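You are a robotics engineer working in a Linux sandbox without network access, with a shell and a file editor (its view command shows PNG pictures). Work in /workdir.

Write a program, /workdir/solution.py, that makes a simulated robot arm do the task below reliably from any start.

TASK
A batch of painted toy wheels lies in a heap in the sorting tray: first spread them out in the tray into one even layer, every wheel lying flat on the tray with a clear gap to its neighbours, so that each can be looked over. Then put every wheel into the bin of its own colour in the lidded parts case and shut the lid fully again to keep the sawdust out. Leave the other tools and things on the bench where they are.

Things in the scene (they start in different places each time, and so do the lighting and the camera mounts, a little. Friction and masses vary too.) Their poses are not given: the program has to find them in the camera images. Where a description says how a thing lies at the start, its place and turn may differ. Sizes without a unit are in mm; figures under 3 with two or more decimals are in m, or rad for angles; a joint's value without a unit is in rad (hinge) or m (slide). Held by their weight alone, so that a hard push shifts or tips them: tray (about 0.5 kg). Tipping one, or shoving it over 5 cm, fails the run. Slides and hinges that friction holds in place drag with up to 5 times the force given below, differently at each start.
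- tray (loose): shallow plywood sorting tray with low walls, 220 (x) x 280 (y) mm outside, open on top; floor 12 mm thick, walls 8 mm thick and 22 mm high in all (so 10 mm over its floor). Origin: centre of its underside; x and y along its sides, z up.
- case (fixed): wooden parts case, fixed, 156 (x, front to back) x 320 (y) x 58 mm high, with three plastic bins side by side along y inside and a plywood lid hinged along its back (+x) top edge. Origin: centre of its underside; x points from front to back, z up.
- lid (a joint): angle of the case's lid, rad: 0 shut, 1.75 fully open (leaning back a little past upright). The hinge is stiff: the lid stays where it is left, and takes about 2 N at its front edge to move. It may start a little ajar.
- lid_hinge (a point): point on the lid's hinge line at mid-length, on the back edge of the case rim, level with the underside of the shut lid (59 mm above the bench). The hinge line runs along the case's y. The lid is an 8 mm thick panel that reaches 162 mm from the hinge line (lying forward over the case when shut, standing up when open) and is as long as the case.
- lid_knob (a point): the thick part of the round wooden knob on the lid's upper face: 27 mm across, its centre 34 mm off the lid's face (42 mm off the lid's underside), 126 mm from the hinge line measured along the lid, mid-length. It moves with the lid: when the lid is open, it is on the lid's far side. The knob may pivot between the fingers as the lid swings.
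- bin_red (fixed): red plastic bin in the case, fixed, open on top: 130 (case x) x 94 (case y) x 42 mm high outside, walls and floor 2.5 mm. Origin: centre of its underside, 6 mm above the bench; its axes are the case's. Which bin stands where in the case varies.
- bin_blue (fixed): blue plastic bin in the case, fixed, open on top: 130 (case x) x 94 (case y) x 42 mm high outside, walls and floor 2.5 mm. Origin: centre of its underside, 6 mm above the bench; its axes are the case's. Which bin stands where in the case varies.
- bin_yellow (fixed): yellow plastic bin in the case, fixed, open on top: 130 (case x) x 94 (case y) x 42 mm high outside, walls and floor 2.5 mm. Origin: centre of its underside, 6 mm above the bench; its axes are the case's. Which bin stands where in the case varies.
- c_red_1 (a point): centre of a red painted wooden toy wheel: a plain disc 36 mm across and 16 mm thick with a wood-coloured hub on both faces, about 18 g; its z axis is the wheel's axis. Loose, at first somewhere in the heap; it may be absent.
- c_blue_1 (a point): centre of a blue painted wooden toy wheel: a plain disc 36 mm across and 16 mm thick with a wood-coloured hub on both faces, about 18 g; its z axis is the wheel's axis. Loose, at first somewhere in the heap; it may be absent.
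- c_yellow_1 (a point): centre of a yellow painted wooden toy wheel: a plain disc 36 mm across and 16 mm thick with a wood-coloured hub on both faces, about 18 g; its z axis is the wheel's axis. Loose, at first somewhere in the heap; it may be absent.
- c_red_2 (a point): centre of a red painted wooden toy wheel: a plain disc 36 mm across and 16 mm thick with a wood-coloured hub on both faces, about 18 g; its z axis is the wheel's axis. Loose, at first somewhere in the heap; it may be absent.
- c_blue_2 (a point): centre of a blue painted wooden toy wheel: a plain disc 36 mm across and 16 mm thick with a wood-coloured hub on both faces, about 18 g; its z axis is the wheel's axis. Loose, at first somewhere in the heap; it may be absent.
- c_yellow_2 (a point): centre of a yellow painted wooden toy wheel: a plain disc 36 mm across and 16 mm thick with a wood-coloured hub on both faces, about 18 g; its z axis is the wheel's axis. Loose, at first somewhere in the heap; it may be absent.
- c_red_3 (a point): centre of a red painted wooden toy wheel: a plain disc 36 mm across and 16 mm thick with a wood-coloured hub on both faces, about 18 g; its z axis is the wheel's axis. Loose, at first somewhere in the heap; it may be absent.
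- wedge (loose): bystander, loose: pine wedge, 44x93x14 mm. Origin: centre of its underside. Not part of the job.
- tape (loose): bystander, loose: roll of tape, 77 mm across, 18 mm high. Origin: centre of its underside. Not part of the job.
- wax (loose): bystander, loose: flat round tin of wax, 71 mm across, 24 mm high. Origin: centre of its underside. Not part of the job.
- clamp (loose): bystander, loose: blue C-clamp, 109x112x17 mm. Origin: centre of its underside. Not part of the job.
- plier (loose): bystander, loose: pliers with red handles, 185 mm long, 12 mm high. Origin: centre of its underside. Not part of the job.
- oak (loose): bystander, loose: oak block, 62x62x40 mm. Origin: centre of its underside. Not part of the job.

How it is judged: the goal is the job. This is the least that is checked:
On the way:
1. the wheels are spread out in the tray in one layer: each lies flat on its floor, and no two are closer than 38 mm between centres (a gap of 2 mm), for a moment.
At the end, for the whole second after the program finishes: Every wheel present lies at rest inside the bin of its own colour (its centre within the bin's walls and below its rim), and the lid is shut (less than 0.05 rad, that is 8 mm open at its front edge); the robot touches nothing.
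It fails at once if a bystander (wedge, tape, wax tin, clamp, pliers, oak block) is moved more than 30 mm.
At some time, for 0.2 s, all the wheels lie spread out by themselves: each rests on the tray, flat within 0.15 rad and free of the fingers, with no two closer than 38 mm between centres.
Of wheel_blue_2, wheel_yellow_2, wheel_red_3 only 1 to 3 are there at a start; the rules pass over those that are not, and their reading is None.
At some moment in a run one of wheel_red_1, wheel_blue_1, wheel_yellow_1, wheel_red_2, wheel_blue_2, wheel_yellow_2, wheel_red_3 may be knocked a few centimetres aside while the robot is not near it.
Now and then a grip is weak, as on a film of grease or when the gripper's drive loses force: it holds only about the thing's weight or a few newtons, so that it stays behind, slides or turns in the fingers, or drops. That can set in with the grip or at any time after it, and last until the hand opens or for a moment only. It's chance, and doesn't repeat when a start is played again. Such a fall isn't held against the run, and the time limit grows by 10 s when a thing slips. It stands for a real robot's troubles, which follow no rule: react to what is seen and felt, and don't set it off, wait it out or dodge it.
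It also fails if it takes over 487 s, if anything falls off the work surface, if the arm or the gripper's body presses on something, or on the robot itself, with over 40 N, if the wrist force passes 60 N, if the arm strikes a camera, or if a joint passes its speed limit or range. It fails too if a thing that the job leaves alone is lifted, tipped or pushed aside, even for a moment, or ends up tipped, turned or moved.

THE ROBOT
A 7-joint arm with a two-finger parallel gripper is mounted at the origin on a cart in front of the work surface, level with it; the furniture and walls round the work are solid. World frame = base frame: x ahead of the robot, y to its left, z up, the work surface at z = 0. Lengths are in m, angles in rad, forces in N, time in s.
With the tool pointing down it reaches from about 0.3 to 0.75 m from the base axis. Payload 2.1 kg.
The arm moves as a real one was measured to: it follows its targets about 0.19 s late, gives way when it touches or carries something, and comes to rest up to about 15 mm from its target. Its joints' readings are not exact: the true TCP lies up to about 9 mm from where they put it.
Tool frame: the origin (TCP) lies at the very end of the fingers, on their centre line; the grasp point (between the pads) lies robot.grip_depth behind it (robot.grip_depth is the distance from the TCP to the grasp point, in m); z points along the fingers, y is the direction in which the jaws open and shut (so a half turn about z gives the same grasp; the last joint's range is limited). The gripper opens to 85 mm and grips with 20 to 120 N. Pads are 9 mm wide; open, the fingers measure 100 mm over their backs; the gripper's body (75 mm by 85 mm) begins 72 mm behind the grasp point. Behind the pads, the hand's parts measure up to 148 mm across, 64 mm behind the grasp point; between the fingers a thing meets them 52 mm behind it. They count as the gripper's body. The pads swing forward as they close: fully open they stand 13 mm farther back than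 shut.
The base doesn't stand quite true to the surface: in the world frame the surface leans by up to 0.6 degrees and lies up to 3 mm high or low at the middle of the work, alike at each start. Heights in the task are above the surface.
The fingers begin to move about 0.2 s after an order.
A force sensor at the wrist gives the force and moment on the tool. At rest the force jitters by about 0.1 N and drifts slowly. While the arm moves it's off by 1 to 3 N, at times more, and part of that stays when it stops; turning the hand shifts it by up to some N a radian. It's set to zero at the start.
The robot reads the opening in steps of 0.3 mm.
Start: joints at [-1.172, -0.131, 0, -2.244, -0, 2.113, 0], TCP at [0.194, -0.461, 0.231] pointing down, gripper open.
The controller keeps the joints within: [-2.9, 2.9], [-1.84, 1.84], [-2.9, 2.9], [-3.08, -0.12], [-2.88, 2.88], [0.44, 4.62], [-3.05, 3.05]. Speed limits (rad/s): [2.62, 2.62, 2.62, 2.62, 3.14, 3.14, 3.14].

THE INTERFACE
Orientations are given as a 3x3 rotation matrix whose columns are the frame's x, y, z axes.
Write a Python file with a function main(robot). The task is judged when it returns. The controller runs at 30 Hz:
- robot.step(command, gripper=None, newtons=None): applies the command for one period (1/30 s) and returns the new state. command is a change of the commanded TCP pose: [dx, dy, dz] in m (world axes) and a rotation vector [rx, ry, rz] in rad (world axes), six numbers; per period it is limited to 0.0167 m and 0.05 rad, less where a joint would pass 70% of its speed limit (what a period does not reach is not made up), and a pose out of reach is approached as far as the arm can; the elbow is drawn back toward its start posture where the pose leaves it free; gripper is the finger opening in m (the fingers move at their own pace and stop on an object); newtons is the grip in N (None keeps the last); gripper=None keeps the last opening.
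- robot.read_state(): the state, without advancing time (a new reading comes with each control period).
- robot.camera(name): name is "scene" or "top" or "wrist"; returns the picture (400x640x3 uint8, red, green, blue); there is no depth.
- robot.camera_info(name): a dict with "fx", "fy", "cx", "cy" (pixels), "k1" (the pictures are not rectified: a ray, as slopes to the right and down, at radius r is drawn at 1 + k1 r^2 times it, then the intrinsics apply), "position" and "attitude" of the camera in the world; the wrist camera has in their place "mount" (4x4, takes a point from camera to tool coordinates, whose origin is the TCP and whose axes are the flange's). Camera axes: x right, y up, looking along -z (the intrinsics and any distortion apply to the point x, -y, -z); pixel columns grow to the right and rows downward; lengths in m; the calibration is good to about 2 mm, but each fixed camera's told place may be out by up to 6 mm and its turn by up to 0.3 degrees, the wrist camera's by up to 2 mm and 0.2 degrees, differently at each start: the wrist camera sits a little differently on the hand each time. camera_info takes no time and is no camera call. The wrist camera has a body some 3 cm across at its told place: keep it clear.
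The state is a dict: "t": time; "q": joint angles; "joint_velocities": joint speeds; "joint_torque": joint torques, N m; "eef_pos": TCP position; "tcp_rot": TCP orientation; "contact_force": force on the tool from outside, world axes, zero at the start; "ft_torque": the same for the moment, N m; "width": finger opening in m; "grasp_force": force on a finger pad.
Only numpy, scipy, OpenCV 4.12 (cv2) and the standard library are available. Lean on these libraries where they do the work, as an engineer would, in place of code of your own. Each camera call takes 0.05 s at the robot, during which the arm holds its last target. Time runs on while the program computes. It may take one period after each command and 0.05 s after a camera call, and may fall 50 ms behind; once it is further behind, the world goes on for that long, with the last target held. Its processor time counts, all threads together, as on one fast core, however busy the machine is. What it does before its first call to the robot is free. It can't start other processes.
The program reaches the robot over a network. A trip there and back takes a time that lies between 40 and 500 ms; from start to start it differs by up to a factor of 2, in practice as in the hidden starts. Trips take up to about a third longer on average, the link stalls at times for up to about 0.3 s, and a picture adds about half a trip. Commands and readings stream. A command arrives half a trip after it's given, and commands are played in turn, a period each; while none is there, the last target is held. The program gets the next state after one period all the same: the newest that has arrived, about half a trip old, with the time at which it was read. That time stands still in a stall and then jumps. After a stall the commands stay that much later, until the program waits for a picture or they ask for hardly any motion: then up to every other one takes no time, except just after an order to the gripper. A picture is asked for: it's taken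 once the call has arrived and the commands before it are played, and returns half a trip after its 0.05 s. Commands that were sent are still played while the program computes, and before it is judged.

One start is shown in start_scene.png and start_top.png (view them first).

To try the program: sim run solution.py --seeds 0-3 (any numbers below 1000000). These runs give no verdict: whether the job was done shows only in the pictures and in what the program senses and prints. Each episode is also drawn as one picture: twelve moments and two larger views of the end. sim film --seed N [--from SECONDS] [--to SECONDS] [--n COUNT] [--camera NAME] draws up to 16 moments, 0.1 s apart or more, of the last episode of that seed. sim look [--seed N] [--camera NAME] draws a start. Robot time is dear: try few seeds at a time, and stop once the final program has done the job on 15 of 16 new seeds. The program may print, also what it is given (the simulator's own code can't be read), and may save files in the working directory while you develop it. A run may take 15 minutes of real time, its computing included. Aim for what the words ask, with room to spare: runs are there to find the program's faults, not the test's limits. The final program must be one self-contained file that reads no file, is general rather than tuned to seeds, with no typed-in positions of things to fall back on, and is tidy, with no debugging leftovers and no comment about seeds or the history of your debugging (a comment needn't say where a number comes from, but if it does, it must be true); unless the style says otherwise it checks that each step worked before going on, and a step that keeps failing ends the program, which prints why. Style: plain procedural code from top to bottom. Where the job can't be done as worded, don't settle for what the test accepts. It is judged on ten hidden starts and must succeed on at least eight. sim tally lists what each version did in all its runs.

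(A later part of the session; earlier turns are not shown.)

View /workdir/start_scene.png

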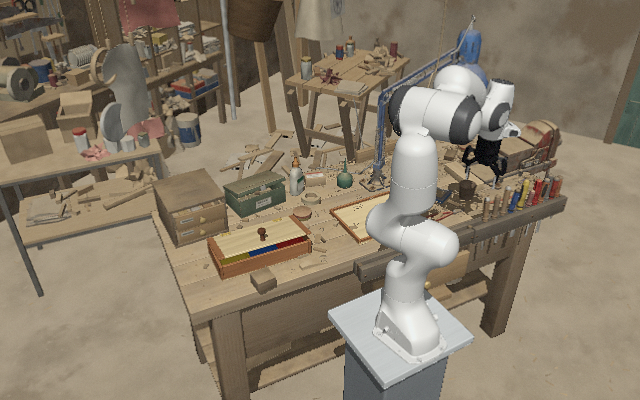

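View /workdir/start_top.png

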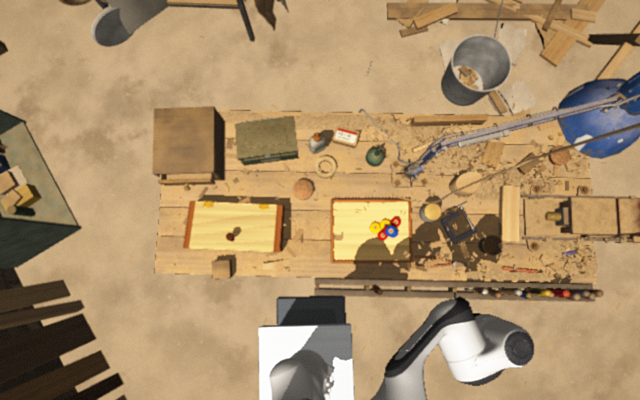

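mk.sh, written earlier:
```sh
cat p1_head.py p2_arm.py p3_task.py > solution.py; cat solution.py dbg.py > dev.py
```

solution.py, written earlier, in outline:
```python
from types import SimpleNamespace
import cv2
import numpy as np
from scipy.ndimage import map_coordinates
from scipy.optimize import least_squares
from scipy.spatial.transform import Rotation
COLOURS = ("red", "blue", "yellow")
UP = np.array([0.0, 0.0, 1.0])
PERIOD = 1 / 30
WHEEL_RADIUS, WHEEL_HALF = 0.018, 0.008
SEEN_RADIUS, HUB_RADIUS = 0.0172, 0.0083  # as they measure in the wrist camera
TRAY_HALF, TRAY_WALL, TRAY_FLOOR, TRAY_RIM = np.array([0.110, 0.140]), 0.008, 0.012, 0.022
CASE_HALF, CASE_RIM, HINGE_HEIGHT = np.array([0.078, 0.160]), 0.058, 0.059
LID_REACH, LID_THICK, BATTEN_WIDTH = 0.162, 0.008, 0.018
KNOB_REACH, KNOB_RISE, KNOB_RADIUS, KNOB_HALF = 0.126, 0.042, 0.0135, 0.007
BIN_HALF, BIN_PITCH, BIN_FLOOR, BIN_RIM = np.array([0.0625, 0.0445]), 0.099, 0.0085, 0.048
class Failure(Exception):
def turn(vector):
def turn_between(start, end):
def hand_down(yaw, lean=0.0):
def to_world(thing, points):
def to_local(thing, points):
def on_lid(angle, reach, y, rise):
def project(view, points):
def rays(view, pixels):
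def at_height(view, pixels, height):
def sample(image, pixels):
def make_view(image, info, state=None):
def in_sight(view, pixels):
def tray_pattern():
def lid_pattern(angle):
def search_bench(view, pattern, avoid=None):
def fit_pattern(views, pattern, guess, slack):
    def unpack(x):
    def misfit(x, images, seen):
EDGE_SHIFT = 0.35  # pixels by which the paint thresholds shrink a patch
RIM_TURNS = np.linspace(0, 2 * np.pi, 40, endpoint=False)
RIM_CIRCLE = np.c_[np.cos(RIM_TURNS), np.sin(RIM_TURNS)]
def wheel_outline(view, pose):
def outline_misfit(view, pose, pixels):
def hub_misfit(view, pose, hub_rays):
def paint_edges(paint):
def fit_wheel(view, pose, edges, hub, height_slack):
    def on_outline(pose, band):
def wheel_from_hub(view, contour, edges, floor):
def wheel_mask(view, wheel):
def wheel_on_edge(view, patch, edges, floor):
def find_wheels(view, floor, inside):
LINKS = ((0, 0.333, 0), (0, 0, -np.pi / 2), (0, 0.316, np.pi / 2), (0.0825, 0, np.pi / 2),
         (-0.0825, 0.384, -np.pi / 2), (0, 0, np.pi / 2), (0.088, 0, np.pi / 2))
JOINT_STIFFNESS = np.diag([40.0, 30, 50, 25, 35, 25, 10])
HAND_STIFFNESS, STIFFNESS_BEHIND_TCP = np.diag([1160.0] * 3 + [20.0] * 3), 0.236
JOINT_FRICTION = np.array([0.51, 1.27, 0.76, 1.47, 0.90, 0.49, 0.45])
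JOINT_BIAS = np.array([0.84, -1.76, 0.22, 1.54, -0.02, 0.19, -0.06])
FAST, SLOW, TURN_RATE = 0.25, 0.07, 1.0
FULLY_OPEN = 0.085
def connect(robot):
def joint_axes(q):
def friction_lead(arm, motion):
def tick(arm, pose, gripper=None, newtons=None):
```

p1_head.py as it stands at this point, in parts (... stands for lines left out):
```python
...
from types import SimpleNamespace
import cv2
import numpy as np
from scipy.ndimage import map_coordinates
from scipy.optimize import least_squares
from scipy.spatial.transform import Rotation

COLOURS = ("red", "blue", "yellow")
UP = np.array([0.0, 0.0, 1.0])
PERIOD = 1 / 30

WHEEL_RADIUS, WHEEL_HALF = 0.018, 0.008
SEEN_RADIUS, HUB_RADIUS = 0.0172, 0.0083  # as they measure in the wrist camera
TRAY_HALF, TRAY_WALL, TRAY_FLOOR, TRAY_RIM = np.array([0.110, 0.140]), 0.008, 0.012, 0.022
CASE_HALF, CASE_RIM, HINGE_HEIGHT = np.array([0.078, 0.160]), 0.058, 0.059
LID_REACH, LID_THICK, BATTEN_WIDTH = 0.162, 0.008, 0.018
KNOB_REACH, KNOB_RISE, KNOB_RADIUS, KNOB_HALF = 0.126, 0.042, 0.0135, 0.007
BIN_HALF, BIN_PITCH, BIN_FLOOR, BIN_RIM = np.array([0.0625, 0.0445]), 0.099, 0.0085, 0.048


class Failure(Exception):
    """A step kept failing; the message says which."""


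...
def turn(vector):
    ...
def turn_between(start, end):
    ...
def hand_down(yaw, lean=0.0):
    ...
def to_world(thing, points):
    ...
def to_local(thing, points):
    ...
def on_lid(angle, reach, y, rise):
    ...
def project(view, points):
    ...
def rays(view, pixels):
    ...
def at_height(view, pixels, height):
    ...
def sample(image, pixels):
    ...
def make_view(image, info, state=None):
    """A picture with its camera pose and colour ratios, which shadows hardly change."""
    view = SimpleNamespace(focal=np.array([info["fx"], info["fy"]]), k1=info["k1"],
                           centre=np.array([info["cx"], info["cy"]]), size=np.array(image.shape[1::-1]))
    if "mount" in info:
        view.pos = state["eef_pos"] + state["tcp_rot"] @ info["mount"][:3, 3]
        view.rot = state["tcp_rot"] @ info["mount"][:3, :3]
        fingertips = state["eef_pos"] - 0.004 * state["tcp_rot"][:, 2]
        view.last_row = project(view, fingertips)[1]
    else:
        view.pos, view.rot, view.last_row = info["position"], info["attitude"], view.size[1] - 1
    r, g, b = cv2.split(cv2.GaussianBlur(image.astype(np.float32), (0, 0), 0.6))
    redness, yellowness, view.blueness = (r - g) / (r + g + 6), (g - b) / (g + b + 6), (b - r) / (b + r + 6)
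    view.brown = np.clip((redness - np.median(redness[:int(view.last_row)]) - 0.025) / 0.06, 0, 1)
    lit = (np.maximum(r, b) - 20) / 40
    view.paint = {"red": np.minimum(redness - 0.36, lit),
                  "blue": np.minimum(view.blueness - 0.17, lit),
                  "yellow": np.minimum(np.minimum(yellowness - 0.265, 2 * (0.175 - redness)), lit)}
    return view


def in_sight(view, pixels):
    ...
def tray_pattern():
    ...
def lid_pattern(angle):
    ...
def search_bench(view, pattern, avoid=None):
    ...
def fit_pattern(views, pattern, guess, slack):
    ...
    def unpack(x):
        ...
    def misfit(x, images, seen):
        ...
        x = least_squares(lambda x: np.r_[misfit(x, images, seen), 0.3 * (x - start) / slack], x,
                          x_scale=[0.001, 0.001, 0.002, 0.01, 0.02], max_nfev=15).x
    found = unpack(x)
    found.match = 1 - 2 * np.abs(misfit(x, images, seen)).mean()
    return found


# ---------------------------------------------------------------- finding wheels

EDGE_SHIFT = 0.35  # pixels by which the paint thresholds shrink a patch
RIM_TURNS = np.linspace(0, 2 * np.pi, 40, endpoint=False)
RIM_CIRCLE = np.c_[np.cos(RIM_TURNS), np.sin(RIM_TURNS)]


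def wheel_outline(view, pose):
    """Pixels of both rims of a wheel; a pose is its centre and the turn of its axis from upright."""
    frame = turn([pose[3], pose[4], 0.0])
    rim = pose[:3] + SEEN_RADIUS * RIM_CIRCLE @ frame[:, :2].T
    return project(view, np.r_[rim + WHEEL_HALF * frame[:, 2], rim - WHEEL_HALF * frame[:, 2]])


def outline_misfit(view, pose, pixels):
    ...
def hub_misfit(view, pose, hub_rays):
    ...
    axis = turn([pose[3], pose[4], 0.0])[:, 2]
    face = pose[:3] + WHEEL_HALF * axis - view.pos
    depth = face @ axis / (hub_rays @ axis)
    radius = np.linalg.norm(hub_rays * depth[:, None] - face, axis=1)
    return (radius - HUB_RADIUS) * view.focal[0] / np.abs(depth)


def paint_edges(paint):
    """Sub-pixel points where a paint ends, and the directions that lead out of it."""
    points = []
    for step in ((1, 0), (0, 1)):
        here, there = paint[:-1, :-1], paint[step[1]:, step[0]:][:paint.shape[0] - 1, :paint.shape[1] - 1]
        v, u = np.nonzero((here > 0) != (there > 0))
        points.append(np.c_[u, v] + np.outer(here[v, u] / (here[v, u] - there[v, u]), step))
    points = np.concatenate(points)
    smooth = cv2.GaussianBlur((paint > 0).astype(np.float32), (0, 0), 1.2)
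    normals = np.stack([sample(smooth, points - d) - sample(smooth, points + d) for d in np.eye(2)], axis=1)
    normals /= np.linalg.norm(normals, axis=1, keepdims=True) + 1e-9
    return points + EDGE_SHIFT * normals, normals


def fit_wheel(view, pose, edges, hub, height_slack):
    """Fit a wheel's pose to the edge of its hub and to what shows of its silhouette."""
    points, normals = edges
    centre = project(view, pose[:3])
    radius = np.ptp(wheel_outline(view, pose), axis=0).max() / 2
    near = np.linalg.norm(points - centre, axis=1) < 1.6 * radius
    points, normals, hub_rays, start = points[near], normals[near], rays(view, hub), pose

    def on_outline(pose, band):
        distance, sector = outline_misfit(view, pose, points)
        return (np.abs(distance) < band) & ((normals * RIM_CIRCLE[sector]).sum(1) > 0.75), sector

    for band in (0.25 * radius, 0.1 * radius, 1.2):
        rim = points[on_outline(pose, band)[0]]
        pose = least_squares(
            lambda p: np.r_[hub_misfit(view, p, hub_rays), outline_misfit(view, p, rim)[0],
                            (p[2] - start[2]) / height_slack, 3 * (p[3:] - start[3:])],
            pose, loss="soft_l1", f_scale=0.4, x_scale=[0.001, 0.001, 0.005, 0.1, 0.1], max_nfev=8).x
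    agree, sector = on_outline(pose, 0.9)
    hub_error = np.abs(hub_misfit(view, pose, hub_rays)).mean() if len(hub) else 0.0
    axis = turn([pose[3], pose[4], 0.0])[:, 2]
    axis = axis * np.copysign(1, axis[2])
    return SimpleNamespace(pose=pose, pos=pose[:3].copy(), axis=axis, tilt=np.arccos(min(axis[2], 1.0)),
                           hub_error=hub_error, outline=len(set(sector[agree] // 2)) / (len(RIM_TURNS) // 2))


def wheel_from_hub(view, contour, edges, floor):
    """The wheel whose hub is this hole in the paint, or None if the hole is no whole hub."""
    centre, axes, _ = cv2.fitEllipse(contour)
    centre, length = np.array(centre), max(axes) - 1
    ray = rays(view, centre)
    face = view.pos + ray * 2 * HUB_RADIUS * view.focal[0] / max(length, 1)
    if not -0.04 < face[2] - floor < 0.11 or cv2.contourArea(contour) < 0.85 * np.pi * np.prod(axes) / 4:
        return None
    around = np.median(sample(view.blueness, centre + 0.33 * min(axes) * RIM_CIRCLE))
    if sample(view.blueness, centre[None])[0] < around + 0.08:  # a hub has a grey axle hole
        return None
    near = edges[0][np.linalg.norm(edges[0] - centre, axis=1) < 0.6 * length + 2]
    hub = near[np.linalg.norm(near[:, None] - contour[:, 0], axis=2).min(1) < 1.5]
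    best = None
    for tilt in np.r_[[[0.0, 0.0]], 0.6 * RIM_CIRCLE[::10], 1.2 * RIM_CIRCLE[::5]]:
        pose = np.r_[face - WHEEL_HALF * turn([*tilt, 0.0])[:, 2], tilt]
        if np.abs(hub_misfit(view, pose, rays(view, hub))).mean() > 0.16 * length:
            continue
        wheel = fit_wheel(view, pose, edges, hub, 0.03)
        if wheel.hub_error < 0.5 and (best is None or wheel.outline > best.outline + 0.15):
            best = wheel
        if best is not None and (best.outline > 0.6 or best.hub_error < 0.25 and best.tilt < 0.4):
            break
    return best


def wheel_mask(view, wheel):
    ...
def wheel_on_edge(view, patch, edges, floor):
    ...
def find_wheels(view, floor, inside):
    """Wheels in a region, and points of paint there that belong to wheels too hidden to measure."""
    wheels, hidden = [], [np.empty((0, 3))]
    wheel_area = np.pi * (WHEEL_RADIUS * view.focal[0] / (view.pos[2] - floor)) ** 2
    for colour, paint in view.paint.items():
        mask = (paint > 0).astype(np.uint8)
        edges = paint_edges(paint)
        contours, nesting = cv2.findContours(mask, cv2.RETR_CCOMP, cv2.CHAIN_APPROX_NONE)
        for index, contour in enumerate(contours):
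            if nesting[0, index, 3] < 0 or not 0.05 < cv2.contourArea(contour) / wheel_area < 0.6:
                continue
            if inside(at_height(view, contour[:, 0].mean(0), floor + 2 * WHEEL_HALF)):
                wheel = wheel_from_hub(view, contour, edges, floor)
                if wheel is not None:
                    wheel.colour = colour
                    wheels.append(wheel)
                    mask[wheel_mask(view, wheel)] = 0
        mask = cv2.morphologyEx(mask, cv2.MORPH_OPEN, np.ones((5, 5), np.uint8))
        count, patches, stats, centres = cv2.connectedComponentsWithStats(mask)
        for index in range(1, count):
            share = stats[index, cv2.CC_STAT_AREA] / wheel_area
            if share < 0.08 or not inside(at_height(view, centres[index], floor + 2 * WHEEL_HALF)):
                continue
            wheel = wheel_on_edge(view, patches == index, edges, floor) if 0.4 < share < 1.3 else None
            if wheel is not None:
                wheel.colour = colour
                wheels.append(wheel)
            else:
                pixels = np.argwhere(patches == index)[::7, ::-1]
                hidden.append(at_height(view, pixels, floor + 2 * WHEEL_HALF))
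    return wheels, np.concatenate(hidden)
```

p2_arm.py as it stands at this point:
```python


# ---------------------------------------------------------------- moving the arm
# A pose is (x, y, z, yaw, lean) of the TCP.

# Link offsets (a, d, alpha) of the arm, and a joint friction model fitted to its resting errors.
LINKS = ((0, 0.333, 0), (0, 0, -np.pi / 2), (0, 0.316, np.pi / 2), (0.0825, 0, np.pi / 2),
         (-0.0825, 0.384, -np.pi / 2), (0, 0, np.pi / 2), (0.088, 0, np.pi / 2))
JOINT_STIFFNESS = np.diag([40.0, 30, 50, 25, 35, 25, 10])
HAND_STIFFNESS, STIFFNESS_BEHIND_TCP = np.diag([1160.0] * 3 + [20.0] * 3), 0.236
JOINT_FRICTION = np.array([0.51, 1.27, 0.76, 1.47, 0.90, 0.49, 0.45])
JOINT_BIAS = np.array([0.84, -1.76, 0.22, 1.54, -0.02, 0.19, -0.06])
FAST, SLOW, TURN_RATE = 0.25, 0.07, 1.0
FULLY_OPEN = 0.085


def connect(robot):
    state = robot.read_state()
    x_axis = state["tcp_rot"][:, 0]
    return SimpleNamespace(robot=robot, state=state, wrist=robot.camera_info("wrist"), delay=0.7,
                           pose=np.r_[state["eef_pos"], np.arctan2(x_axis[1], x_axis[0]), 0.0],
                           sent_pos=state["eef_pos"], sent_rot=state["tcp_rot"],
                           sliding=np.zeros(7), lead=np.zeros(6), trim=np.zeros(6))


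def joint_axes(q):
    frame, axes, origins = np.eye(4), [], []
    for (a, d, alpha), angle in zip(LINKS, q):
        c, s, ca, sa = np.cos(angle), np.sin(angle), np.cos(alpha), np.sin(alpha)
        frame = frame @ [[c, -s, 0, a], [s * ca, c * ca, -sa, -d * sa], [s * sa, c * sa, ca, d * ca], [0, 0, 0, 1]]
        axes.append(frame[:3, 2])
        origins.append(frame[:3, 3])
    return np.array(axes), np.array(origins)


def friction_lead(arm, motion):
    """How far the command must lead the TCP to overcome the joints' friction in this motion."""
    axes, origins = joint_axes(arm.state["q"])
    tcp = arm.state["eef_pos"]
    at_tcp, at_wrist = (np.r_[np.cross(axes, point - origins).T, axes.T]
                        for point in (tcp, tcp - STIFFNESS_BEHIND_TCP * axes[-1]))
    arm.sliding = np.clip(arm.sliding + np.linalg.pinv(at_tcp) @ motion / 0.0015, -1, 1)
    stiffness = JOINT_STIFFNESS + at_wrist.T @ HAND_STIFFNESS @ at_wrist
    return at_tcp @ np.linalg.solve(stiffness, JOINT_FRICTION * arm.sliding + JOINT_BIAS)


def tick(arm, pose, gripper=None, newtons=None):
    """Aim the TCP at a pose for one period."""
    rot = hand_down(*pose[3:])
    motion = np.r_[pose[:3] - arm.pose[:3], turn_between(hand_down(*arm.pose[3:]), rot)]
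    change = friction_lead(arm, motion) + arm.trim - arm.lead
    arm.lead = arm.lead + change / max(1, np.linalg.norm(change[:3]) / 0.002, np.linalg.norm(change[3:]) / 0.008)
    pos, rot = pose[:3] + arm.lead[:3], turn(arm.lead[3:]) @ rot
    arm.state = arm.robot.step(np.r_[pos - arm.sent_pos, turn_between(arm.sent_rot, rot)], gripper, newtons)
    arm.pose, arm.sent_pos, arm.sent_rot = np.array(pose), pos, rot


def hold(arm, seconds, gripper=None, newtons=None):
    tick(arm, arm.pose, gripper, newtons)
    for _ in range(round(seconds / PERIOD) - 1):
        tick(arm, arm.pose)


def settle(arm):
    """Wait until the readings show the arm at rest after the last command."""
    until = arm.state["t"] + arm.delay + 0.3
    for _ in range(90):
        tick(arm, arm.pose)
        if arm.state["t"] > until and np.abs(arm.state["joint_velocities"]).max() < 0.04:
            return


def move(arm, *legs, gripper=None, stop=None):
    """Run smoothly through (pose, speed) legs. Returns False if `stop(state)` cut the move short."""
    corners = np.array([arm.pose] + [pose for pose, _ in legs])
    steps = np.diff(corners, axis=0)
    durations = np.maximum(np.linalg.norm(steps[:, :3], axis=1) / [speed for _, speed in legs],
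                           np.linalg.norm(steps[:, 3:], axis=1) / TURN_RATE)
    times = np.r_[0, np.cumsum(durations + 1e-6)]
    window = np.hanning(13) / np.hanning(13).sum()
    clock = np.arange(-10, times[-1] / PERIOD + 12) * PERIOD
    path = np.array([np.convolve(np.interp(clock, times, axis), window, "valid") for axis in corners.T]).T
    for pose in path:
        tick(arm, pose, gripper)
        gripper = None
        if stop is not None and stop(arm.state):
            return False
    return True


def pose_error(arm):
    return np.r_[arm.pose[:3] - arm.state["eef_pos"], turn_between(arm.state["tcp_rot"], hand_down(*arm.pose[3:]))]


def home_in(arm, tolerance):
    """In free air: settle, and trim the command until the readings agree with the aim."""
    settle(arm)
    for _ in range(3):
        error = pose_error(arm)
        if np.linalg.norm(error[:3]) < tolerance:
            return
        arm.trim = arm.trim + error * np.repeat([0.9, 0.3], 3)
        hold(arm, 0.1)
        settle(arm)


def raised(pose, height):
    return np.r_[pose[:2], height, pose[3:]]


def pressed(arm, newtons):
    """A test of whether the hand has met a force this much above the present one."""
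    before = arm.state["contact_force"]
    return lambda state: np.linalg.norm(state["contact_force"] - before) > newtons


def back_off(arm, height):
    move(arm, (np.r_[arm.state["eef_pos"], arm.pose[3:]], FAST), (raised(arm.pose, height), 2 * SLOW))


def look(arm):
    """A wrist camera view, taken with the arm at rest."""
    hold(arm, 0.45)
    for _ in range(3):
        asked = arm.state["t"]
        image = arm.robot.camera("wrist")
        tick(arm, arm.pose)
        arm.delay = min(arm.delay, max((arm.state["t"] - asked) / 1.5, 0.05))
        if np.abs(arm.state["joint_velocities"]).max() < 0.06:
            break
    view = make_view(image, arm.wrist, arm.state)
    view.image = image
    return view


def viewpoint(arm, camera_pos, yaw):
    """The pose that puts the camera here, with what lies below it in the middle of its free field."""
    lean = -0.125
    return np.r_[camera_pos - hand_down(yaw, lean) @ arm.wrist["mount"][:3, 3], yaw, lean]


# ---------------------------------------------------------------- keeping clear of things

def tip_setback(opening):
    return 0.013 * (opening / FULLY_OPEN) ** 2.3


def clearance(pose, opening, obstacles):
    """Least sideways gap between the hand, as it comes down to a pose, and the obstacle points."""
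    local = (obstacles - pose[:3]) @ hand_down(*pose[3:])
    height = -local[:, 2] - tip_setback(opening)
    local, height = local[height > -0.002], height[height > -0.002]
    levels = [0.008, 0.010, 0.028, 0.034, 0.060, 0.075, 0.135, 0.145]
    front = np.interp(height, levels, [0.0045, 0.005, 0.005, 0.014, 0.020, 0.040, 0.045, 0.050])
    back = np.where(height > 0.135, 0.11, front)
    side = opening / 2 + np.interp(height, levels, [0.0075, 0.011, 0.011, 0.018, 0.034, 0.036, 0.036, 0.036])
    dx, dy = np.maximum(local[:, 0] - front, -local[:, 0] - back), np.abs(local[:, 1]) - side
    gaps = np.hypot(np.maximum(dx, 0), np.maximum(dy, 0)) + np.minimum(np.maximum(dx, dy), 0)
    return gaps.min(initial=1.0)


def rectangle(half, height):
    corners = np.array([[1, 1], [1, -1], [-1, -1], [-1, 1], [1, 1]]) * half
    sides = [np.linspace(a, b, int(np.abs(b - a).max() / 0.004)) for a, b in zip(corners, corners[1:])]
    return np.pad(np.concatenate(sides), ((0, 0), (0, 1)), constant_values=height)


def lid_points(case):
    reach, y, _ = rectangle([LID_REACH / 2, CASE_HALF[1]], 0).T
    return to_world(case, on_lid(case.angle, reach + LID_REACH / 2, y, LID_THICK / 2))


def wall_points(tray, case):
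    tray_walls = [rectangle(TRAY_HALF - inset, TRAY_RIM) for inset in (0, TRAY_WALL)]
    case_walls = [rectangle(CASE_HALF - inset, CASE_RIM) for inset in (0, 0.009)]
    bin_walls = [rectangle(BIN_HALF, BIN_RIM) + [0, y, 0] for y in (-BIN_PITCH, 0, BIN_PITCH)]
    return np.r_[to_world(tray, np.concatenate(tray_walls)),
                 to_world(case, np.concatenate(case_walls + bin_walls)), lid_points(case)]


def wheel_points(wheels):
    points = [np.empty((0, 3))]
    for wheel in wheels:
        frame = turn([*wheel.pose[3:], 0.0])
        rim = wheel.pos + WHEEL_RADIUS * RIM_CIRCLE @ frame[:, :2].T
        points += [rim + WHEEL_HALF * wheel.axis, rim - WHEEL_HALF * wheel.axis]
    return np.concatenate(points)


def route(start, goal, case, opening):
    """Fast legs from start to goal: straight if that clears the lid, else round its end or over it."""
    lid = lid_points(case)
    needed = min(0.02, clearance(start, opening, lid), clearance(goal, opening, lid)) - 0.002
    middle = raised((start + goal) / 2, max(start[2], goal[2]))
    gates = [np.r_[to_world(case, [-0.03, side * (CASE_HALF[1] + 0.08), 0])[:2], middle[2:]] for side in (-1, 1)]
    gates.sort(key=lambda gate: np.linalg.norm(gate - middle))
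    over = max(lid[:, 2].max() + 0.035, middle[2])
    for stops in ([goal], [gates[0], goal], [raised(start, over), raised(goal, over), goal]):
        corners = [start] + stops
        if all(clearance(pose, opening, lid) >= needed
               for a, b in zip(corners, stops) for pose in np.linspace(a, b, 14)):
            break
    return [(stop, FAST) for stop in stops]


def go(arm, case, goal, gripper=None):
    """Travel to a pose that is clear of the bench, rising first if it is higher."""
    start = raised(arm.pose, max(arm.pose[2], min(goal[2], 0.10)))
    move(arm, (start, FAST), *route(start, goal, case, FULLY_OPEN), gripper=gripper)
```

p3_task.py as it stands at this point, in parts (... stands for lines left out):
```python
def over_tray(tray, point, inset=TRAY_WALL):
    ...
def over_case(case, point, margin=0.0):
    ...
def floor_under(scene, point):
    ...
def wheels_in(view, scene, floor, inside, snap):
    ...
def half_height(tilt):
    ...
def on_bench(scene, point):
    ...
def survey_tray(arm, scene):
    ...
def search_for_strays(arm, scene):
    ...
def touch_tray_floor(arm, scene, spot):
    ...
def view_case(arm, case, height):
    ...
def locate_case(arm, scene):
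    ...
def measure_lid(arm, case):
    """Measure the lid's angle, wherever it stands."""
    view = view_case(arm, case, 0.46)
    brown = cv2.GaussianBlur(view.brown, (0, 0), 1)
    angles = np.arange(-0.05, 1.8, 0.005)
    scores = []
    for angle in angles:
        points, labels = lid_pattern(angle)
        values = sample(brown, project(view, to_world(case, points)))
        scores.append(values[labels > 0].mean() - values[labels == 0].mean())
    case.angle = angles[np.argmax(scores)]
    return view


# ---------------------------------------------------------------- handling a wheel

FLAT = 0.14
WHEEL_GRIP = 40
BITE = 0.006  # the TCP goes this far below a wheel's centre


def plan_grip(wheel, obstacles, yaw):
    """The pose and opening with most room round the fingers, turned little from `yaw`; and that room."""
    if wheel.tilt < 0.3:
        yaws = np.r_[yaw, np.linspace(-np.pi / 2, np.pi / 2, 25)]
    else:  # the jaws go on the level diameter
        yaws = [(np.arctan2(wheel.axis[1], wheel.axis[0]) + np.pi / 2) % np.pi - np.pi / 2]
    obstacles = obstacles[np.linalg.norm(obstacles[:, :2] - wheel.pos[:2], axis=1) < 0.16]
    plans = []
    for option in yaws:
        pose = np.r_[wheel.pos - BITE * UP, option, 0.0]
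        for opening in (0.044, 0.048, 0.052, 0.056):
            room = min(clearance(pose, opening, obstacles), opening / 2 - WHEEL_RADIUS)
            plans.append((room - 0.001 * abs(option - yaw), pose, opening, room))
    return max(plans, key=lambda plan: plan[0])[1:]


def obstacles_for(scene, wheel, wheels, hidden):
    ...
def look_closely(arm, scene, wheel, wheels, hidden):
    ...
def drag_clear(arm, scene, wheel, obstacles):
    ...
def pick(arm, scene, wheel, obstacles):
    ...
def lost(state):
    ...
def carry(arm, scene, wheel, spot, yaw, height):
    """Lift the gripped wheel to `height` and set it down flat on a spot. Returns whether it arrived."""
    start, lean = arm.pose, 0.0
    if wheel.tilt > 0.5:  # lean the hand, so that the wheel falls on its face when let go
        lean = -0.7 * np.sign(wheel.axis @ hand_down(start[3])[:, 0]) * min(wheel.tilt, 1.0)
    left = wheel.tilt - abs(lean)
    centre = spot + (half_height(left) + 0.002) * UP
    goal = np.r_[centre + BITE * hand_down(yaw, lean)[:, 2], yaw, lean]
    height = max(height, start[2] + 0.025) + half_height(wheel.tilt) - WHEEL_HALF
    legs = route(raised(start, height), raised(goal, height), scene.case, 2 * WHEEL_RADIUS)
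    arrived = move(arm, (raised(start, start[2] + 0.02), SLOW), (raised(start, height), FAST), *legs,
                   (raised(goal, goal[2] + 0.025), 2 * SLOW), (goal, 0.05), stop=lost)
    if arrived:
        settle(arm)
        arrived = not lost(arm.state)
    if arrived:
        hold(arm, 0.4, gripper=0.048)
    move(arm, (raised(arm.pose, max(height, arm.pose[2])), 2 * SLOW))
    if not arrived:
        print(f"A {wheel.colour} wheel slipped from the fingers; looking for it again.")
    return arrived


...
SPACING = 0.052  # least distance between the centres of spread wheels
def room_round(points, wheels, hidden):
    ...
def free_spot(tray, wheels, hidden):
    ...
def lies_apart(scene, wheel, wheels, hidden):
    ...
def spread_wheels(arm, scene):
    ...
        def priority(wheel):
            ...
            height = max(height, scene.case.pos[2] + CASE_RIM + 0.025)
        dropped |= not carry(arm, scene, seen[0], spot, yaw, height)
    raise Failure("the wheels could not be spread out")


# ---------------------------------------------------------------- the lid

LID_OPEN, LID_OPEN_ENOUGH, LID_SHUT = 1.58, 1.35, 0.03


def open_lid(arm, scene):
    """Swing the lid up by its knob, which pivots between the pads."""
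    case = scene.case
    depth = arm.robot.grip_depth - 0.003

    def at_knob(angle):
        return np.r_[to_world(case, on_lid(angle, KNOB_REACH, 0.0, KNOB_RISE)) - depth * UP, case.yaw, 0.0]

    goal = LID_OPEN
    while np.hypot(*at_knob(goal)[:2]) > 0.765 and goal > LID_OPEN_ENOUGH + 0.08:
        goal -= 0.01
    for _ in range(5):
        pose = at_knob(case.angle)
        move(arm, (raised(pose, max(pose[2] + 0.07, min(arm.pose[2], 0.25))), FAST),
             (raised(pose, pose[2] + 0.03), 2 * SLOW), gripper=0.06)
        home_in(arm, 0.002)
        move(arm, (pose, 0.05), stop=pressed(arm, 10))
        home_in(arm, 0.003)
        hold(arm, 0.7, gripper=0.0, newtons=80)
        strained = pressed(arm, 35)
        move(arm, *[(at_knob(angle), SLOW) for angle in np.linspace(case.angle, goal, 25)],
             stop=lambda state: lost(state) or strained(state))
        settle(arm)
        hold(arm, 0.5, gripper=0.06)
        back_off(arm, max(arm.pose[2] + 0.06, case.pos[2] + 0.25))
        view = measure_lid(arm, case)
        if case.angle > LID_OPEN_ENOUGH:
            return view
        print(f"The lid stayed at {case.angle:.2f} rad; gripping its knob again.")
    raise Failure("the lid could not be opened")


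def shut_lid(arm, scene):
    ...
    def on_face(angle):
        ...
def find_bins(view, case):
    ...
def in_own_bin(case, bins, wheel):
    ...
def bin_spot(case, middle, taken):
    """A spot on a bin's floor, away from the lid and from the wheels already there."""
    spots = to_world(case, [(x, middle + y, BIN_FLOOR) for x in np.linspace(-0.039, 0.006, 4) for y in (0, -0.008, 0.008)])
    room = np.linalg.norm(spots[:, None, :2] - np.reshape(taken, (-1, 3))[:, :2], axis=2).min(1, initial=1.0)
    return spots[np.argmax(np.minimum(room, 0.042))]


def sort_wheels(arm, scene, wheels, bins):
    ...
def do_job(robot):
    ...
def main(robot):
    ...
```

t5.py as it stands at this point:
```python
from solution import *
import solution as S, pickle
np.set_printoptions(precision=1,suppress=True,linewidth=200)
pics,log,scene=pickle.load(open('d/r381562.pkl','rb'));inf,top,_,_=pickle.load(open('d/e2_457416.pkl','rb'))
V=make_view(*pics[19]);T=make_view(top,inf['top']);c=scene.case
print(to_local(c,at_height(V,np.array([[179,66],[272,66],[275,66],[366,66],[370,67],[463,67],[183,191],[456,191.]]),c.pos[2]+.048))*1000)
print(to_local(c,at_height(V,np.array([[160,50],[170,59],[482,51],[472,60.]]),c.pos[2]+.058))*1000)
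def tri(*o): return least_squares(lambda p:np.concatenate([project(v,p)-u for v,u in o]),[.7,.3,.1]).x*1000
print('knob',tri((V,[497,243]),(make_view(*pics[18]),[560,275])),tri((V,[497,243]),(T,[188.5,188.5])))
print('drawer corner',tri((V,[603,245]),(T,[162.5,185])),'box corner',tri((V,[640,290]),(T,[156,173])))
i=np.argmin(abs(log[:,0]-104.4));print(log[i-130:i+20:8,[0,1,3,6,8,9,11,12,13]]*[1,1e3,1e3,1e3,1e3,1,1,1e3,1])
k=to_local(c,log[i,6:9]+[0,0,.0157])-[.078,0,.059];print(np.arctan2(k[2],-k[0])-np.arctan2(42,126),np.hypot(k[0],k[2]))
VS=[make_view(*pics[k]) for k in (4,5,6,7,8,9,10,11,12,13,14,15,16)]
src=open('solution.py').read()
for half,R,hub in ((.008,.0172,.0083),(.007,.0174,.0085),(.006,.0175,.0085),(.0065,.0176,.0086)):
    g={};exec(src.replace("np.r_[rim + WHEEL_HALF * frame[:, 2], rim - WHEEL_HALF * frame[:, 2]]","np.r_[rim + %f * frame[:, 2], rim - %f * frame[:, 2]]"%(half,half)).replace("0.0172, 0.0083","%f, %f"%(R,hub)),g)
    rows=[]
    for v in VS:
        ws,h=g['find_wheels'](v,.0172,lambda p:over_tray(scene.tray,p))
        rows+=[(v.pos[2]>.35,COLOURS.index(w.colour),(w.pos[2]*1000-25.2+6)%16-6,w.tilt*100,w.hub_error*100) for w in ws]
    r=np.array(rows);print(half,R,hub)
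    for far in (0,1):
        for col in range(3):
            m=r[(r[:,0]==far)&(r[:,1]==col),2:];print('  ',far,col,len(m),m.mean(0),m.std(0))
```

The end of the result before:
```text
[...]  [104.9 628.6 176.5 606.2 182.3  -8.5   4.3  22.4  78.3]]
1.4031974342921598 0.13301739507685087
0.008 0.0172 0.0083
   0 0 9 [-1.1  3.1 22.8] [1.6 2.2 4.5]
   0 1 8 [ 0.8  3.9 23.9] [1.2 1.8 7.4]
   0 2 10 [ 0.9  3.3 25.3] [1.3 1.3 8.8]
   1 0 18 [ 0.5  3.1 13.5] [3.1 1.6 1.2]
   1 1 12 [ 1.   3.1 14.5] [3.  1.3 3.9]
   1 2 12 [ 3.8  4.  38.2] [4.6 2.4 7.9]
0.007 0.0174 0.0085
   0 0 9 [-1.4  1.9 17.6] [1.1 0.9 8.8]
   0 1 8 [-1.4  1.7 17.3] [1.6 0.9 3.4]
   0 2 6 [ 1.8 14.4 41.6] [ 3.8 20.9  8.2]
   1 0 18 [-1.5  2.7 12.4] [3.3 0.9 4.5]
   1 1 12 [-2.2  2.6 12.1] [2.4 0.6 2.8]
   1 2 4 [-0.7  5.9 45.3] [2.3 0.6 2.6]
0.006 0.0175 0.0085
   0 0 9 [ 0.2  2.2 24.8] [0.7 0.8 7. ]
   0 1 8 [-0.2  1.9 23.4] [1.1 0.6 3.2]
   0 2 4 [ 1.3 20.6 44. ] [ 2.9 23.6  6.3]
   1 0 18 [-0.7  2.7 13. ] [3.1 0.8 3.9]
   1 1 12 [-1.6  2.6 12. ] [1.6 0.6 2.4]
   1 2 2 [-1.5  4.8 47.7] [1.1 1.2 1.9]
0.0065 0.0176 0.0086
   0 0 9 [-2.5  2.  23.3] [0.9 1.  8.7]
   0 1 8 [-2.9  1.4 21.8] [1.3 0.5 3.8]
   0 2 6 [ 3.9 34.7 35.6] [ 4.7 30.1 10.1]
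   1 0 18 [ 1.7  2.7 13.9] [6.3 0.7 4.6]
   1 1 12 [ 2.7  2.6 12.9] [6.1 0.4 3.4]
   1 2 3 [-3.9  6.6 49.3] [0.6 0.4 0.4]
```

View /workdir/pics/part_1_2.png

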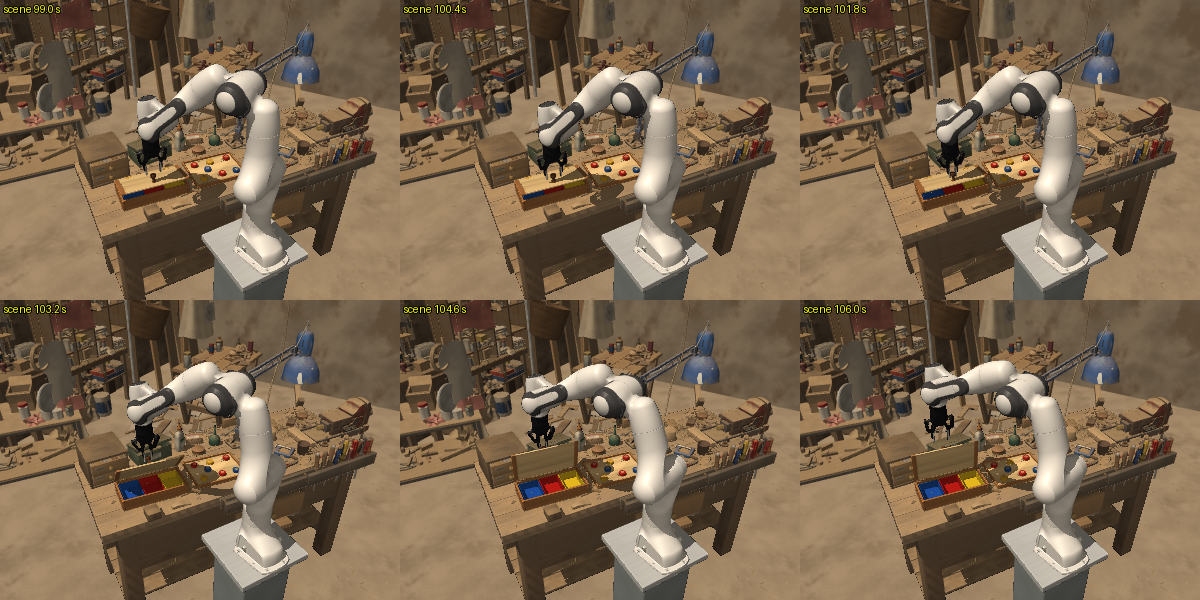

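```bash
cd /workdir; python3 - <<'E'
import re
s=open('p1_head.py').read()
a=s.index("def paint_edges");b=s.index("def fit_wheel")
s=s[:a]+'''def paint_edges(view, mask):
    """Sub-pixel points where a paint ends, and the directions that lead out of it."""
    contours, _ = cv2.findContours(mask, cv2.RETR_LIST, cv2.CHAIN_APPROX_NONE)
    points = np.concatenate([np.empty((0, 2))] + [contour[:, 0] for contour in contours if len(contour) > 12])
    smooth = cv2.GaussianBlur(mask.astype(np.float32), (0, 0), 1.5)
    normals = np.stack([sample(smooth, points - d) - sample(smooth, points + d) for d in np.eye(2)], axis=1)
    normals /= np.linalg.norm(normals, axis=1, keepdims=True) + 1e-9
    offsets = np.arange(-1.5, 2.6, 0.5)
    across = points[:, None] + offsets[:, None] * normals[:, None]
    colours = np.stack([sample(channel, across) for channel in view.channels], axis=-1)
    colours -= colours[:, -1:]
    paint_share = (colours * colours[:, :1]).sum(-1) / ((colours[:, :1] ** 2).sum(-1) + 1e-6)
    half_way = offsets[0] + 0.5 * (np.clip(paint_share, 0, 1).sum(1) - 0.5)
    return points + half_way[:, None] * normals, normals


'''+s[b:]
s=s.replace("EDGE_SHIFT = 0.35  # pixels by which the paint thresholds shrink a patch\n","").replace("edges = paint_edges(paint)","edges = paint_edges(view, mask)")
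s=s.replace("""    r, g, b = cv2.split(cv2.GaussianBlur(image.astype(np.float32), (0, 0), 0.6))
""","""    r, g, b = view.channels = cv2.split(cv2.GaussianBlur(image.astype(np.float32), (0, 0), 0.6))
""").replace("axis=2).min(1) < 1.5]","axis=2).min(1) < 1.3]").replace("0.099, 0.0085","0.097, 0.0085")
open('p1_head.py','w').write(s)
E
sh mk.sh; sed -i '/^print/d;/^i=np/d;/^k=to/d' t5.py; sed -i 's/for half,R,hub in .*/for half,R,hub in ((.008,.0172,.0083),(.007,.0174,.0083),(.006,.0175,.0083),(.006,.0175,.0085),(.006,.0175,.0081)):/' t5.py; python3 t5.py
```

```text
0.008 0.0172 0.0083
   0 0 9 [-0.1  2.2 18.5] [1.5 0.6 4.6]
   0 1 8 [ 0.4  3.1 20.1] [1.5 2.4 6.4]
   0 2 10 [ 0.9  3.8 22.7] [1.6 1.5 5.4]
   1 0 18 [ 2.7  2.3 11.4] [1.5 1.  1.6]
   1 1 12 [ 2.1  3.8 11.8] [2.9 0.6 1.1]
   1 2 12 [ 1.   7.2 20.3] [2.2 4.6 4.1]
0.007 0.0174 0.0083
   0 0 9 [ 0.6  2.2 14.1] [0.8 0.4 4. ]
   0 1 8 [ 0.9  2.2 15.5] [0.9 1.3 3.1]
   0 2 10 [ 1.3  2.6 22.4] [1.1 1.6 5. ]
   1 0 18 [2.  2.3 9.6] [1.2 1.  1. ]
   1 1 12 [1.1 3.6 9.9] [2.1 0.6 0.8]
   1 2 12 [-0.5  7.2 17.8] [1.3 4.  2.5]
0.006 0.0175 0.0083
   0 0 9 [ 2.1  1.9 14.5] [0.3 0.4 3.7]
   0 1 8 [ 1.5  1.9 14.1] [0.8 0.4 1.2]
   0 2 10 [ 2.9  2.7 29.9] [1.2 1.2 2.8]
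   1 0 18 [3.  2.2 9.8] [1.1 1.  1.2]
   1 1 12 [1.8 3.5 9. ] [1.2 0.6 0.9]
   1 2 12 [-0.4  7.3 18.7] [2.  3.7 3.8]
0.006 0.0175 0.0085
   0 0 8 [ 1.4  2.  32. ] [0.3 0.8 3.6]
   0 1 8 [ 1.   1.1 33.7] [0.7 0.5 2.3]
   0 2 9 [ 1.1 17.8 39. ] [ 3.1 29.2 11.5]
   1 0 18 [ 1.6  2.6 22.7] [1.1 1.7 2.5]
   1 1 12 [ 0.5  4.1 19. ] [1.1 0.7 3.5]
   1 2 12 [-1.7  7.6 32.1] [2.1 4.  5.7]
0.006 0.0175 0.0081
   0 0 9 [ 2.8  2.7 19.1] [0.3 0.3 2.2]
   0 1 8 [ 3.   2.7 21.2] [1.2 0.5 4. ]
   0 2 10 [ 3.7  2.8 18.5] [1.1 0.7 5.2]
   1 0 18 [ 4.4  2.2 12.6] [1.2 0.8 1.7]
   1 1 12 [ 3.2  3.5 16.9] [1.4 0.3 3.1]
   1 2 12 [ 1.3  6.4 13.8] [2.  4.1 2.4]
```

```bash
cd /workdir; python3 - <<'E'
s=open('p1_head.py').read()
s=s.replace("SEEN_RADIUS, HUB_RADIUS = 0.0172, 0.0083  # as they measure in the wrist camera","SEEN_RADIUS, SEEN_HALF, HUB_RADIUS = 0.0176, 0.0065, 0.00825  # as a wheel measures in the wrist camera")
s=s.replace("np.r_[rim + WHEEL_HALF * frame[:, 2], rim - WHEEL_HALF * frame[:, 2]]","np.r_[rim + SEEN_HALF * frame[:, 2], rim - SEEN_HALF * frame[:, 2]]")
s=s.replace("KNOB_RADIUS, KNOB_HALF = 0.126, 0.042, 0.0135, 0.007","KNOB_RADIUS = 0.126, 0.042, 0.0135")
s=s.replace("""# ---------------------------------------------------------------- finding wheels
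""",'''def lid_angle(view, case):
    """The angle at which the lid's knob, battens and pale panel best match the view, and how well."""
    painted = (np.max(list(view.paint.values()), axis=0) > 0).astype(np.float32)
    brown, not_pale = (cv2.GaussianBlur(image, (0, 0), 1.5)
                       for image in (view.brown * (1 - painted), np.maximum(view.brown, painted)))
    reach, y = np.meshgrid(np.linspace(0.06, LID_REACH - 0.005, 10), [-0.12, -0.08, -0.04, 0.04, 0.08, 0.12])
    along, sides = reach[0, :, None], np.array([-1, 1])
    angles, scores = np.arange(-0.06, 1.8, 0.005), []
    for angle in angles:
        def seen(image, *where):
            return sample(image, project(view, to_world(case, on_lid(angle, *where))).reshape(-1, 2)).mean()

        knob = to_world(case, on_lid(angle, KNOB_REACH, 0.0, KNOB_RISE))
        inner, outer = (sample(brown, project(view, knob + radius * RIM_CIRCLE @ view.rot[:, :2].T)).mean()
                        for radius in (0.7 * KNOB_RADIUS, 1.25 * KNOB_RADIUS))
        batten, beside = (seen(brown, along[..., None], np.outer(sides, CASE_HALF[1] + offsets), LID_THICK)
                          for offsets in (np.array([0.003 - BATTEN_WIDTH, -0.003]),
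                                          np.array([-0.003 - BATTEN_WIDTH, 0.003])))
        scores.append(inner - outer + batten - beside - seen(not_pale, reach, y, LID_THICK))
    return angles[np.argmax(scores)], max(scores)


# ---------------------------------------------------------------- finding wheels
''').replace("""RIM_TURNS = np.linspace(0, 2 * np.pi, 40, endpoint=False)
RIM_CIRCLE = np.c_[np.cos(RIM_TURNS), np.sin(RIM_TURNS)]


""","").replace("PERIOD = 1 / 30\n","""PERIOD = 1 / 30
RIM_TURNS = np.linspace(0, 2 * np.pi, 40, endpoint=False)
RIM_CIRCLE = np.c_[np.cos(RIM_TURNS), np.sin(RIM_TURNS)]
""")
open('p1_head.py','w').write(s)

s=open('p2_arm.py').read()
s=s.replace("""    levels = [0.008, 0.010, 0.028, 0.034, 0.060, 0.075, 0.135, 0.145]
    front = np.interp(height, levels, [0.0045, 0.005, 0.005, 0.014, 0.020, 0.040, 0.045, 0.050])
    back = np.where(height > 0.135, 0.11, front)
    side = opening / 2 + np.interp(height, levels, [0.0075, 0.011, 0.011, 0.018, 0.034, 0.036, 0.036, 0.036])
""","""    levels = [0.008, 0.010, 0.028, 0.034, 0.060, 0.075, 0.165, 0.175]
    front = np.interp(height, levels, [0.0045, 0.005, 0.005, 0.014, 0.020, 0.040, 0.045, 0.082])
    back = np.where(height > 0.135, 0.11, front)  # the camera
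    side = opening / 2 + np.interp(height, levels, [0.0075, 0.011, 0.011, 0.018, 0.034, 0.036, 0.036, 0.060])
""")
open('p2_arm.py','w').write(s)

s=open('p3_task.py').read()
a=s.index("    brown = cv2.GaussianBlur(view.brown");b=s.index("    return view\n",a)
s=s[:a]+"""    case.angle, match = lid_angle(view, case)
    if match < 0.3:
        raise Failure("the wrist camera does not make out the lid")
"""+s[b:]
s=s.replace("FLAT = 0.14","FLAT = 0.22  # a wheel that leans on a wall or on another wheel tilts more than this")
s=s.replace("""    if wheel.tilt < 0.3:
        yaws""","""    if wheel.tilt < FLAT:
        yaws""")
s=s.replace("""    for option in yaws:
        pose = np.r_[wheel.pos - BITE * UP, option, 0.0]
        for opening in (0.044, 0.048, 0.052, 0.056):
            room = min(clearance(pose, opening, obstacles), opening / 2 - WHEEL_RADIUS)
            plans.append((room - 0.001 * abs(option - yaw), pose, opening, room))
""","""    leans = (0.0, 0.3) if obstacles[:, 2].max(initial=0.0) > 0.15 else (0.0,)  # away from the open lid
    for option, lean in product(yaws, leans):
        pose = np.r_[wheel.pos + BITE * hand_down(option, lean)[:, 2], option, lean]
        for opening in (0.044, 0.048, 0.052, 0.056):
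            room = min(clearance(pose, opening, obstacles), opening / 2 - WHEEL_RADIUS)
            plans.append((room - 0.001 * abs(option - yaw) - 0.015 * lean, pose, opening, room))
""")
a=s.index("    start, lean = arm.pose, 0.0");b=s.index("    legs = route(")
s=s[:a]+'''    start = arm.pose
    axis_in_hand = wheel.axis @ hand_down(*start[3:])

    def set_down(lean):
        rot = hand_down(yaw, lean)
        tilt = np.arccos(min(abs(rot[2] @ axis_in_hand), 1.0))
        return np.r_[spot + (half_height(tilt) + 0.002) * UP + BITE * rot[:, 2], yaw, lean]

    if over_case(scene.case, spot):  # lean the hand away from the lid
        lid = lid_points(scene.case)
        goal = max(map(set_down, (0.0, 0.15, 0.3, 0.45)), key=lambda pose: min(clearance(pose, 0.048, lid), 0.012))
    elif wheel.tilt > 0.5:  # lean the hand so that the wheel falls on its face when let go
        goal = min(map(set_down, (-0.7, 0.7)), key=lambda pose: pose[2])
    else:
        goal = set_down(0.0)
    height = max(height, start[2] + 0.025) + half_height(wheel.tilt) - WHEEL_HALF
'''+s[b:]
s=s.replace("""    spots = to_world(case, [(x, middle + y, BIN_FLOOR) for x in np.linspace(-0.039, 0.006, 4) for y in (0, -0.008, 0.008)])
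""","""    x, y = np.meshgrid(np.linspace(-0.039, 0.037, 9), middle + np.array([-0.006, 0.006]), indexing="ij")
    spots = to_world(case, np.c_[x.ravel(), y.ravel(), np.full(x.size, BIN_FLOOR)])
""").replace("np.minimum(room, 0.042)","np.minimum(room, 0.0395)")
s=s.replace("LID_OPEN, LID_OPEN_ENOUGH, LID_SHUT = 1.58, 1.35, 0.03","LID_OPEN, LID_OPEN_ENOUGH, LID_SHUT = 1.62, 1.35, 0.035")
a=s.index("    goal = LID_OPEN\n");b=s.index("        pose = at_knob(case.angle)")
s=s[:a]+'''    def swing(start, end):
        """Follow the knob's arc. Returns the angle reached: the arm gives way to the hinge's drag."""
        while np.hypot(*at_knob(end)[:2]) > MAX_REACH:
            end -= 0.01
        move(arm, *[(at_knob(angle), SLOW) for angle in np.linspace(start, end, 25)],
             stop=lambda state: lost(state) or strained(state))
        settle(arm)
        x, _, z = to_local(case, arm.state["eef_pos"] + depth * UP) - on_lid(0.0, 0.0, 0.0, 0.0)
        return end, np.arctan2(z, -x) - np.arctan2(KNOB_RISE, KNOB_REACH)

    for _ in range(5):
'''+s[b:]
a=s.index("        move(arm, *[(at_knob(angle), SLOW) for angle in np.linspace(case.angle, goal");b=s.index("        hold(arm, 0.5, gripper=0.06)")
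s=s[:a]+'''        aimed, reached = swing(case.angle, LID_OPEN)
        if not lost(arm.state) and not strained(arm.state):
            _, reached = swing(aimed, aimed + min(LID_OPEN - reached, 0.25))
            move(arm, (at_knob(reached), SLOW))
'''+s[b:]
s=s.replace("LID_OPEN, LID_OPEN_ENOUGH, LID_SHUT =","MAX_REACH = 0.77\nLID_OPEN, LID_OPEN_ENOUGH, LID_SHUT =")
open('p3_task.py','w').write(s)
E
sed -i 's/^from types/from itertools import product\nfrom types/' p1_head.py; sh mk.sh; python3 -c "
from solution import *
import pickle,time
pics,log,scene=pickle.load(open('d/r381562.pkl','rb'))
for k in (2,3,17,18,19): t=time.time();print(lid_angle(make_view(*pics[k]),scene.case),time.time()-t)
"; sim run dev.py --seeds 4
```

```text
(np.float64(0.1849999999999999), np.float32(1.8357407)) 0.14650726318359375
(np.float64(0.17499999999999988), np.float32(1.8971745)) 0.14499402046203613
(np.float64(0.1849999999999999), np.float32(1.8641545)) 0.1186668872833252
(np.float64(0.17999999999999988), np.float32(1.8796047)) 0.11643743515014648
(np.float64(1.3749999999999993), np.float32(0.8607647)) 0.10982632637023926
seed 4: ran (222.2 s, 4.02 s of it while the program computed)
  peaks (forces smoothed over 0.04 s; joint_speed as a share of its limit): {'wrist_N': 28.7, 'joint_speed': 0.5}
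  printed:
    6 wheels lie spread out in the tray.
    The wheels are sorted and the lid is shut.
    key 397737 picks 11 ['104.9 LID 1.420', '220.6 LID -0.055']
seed 4 drawn, picture: /workdir/pics/film_7_4.png
1 run
```

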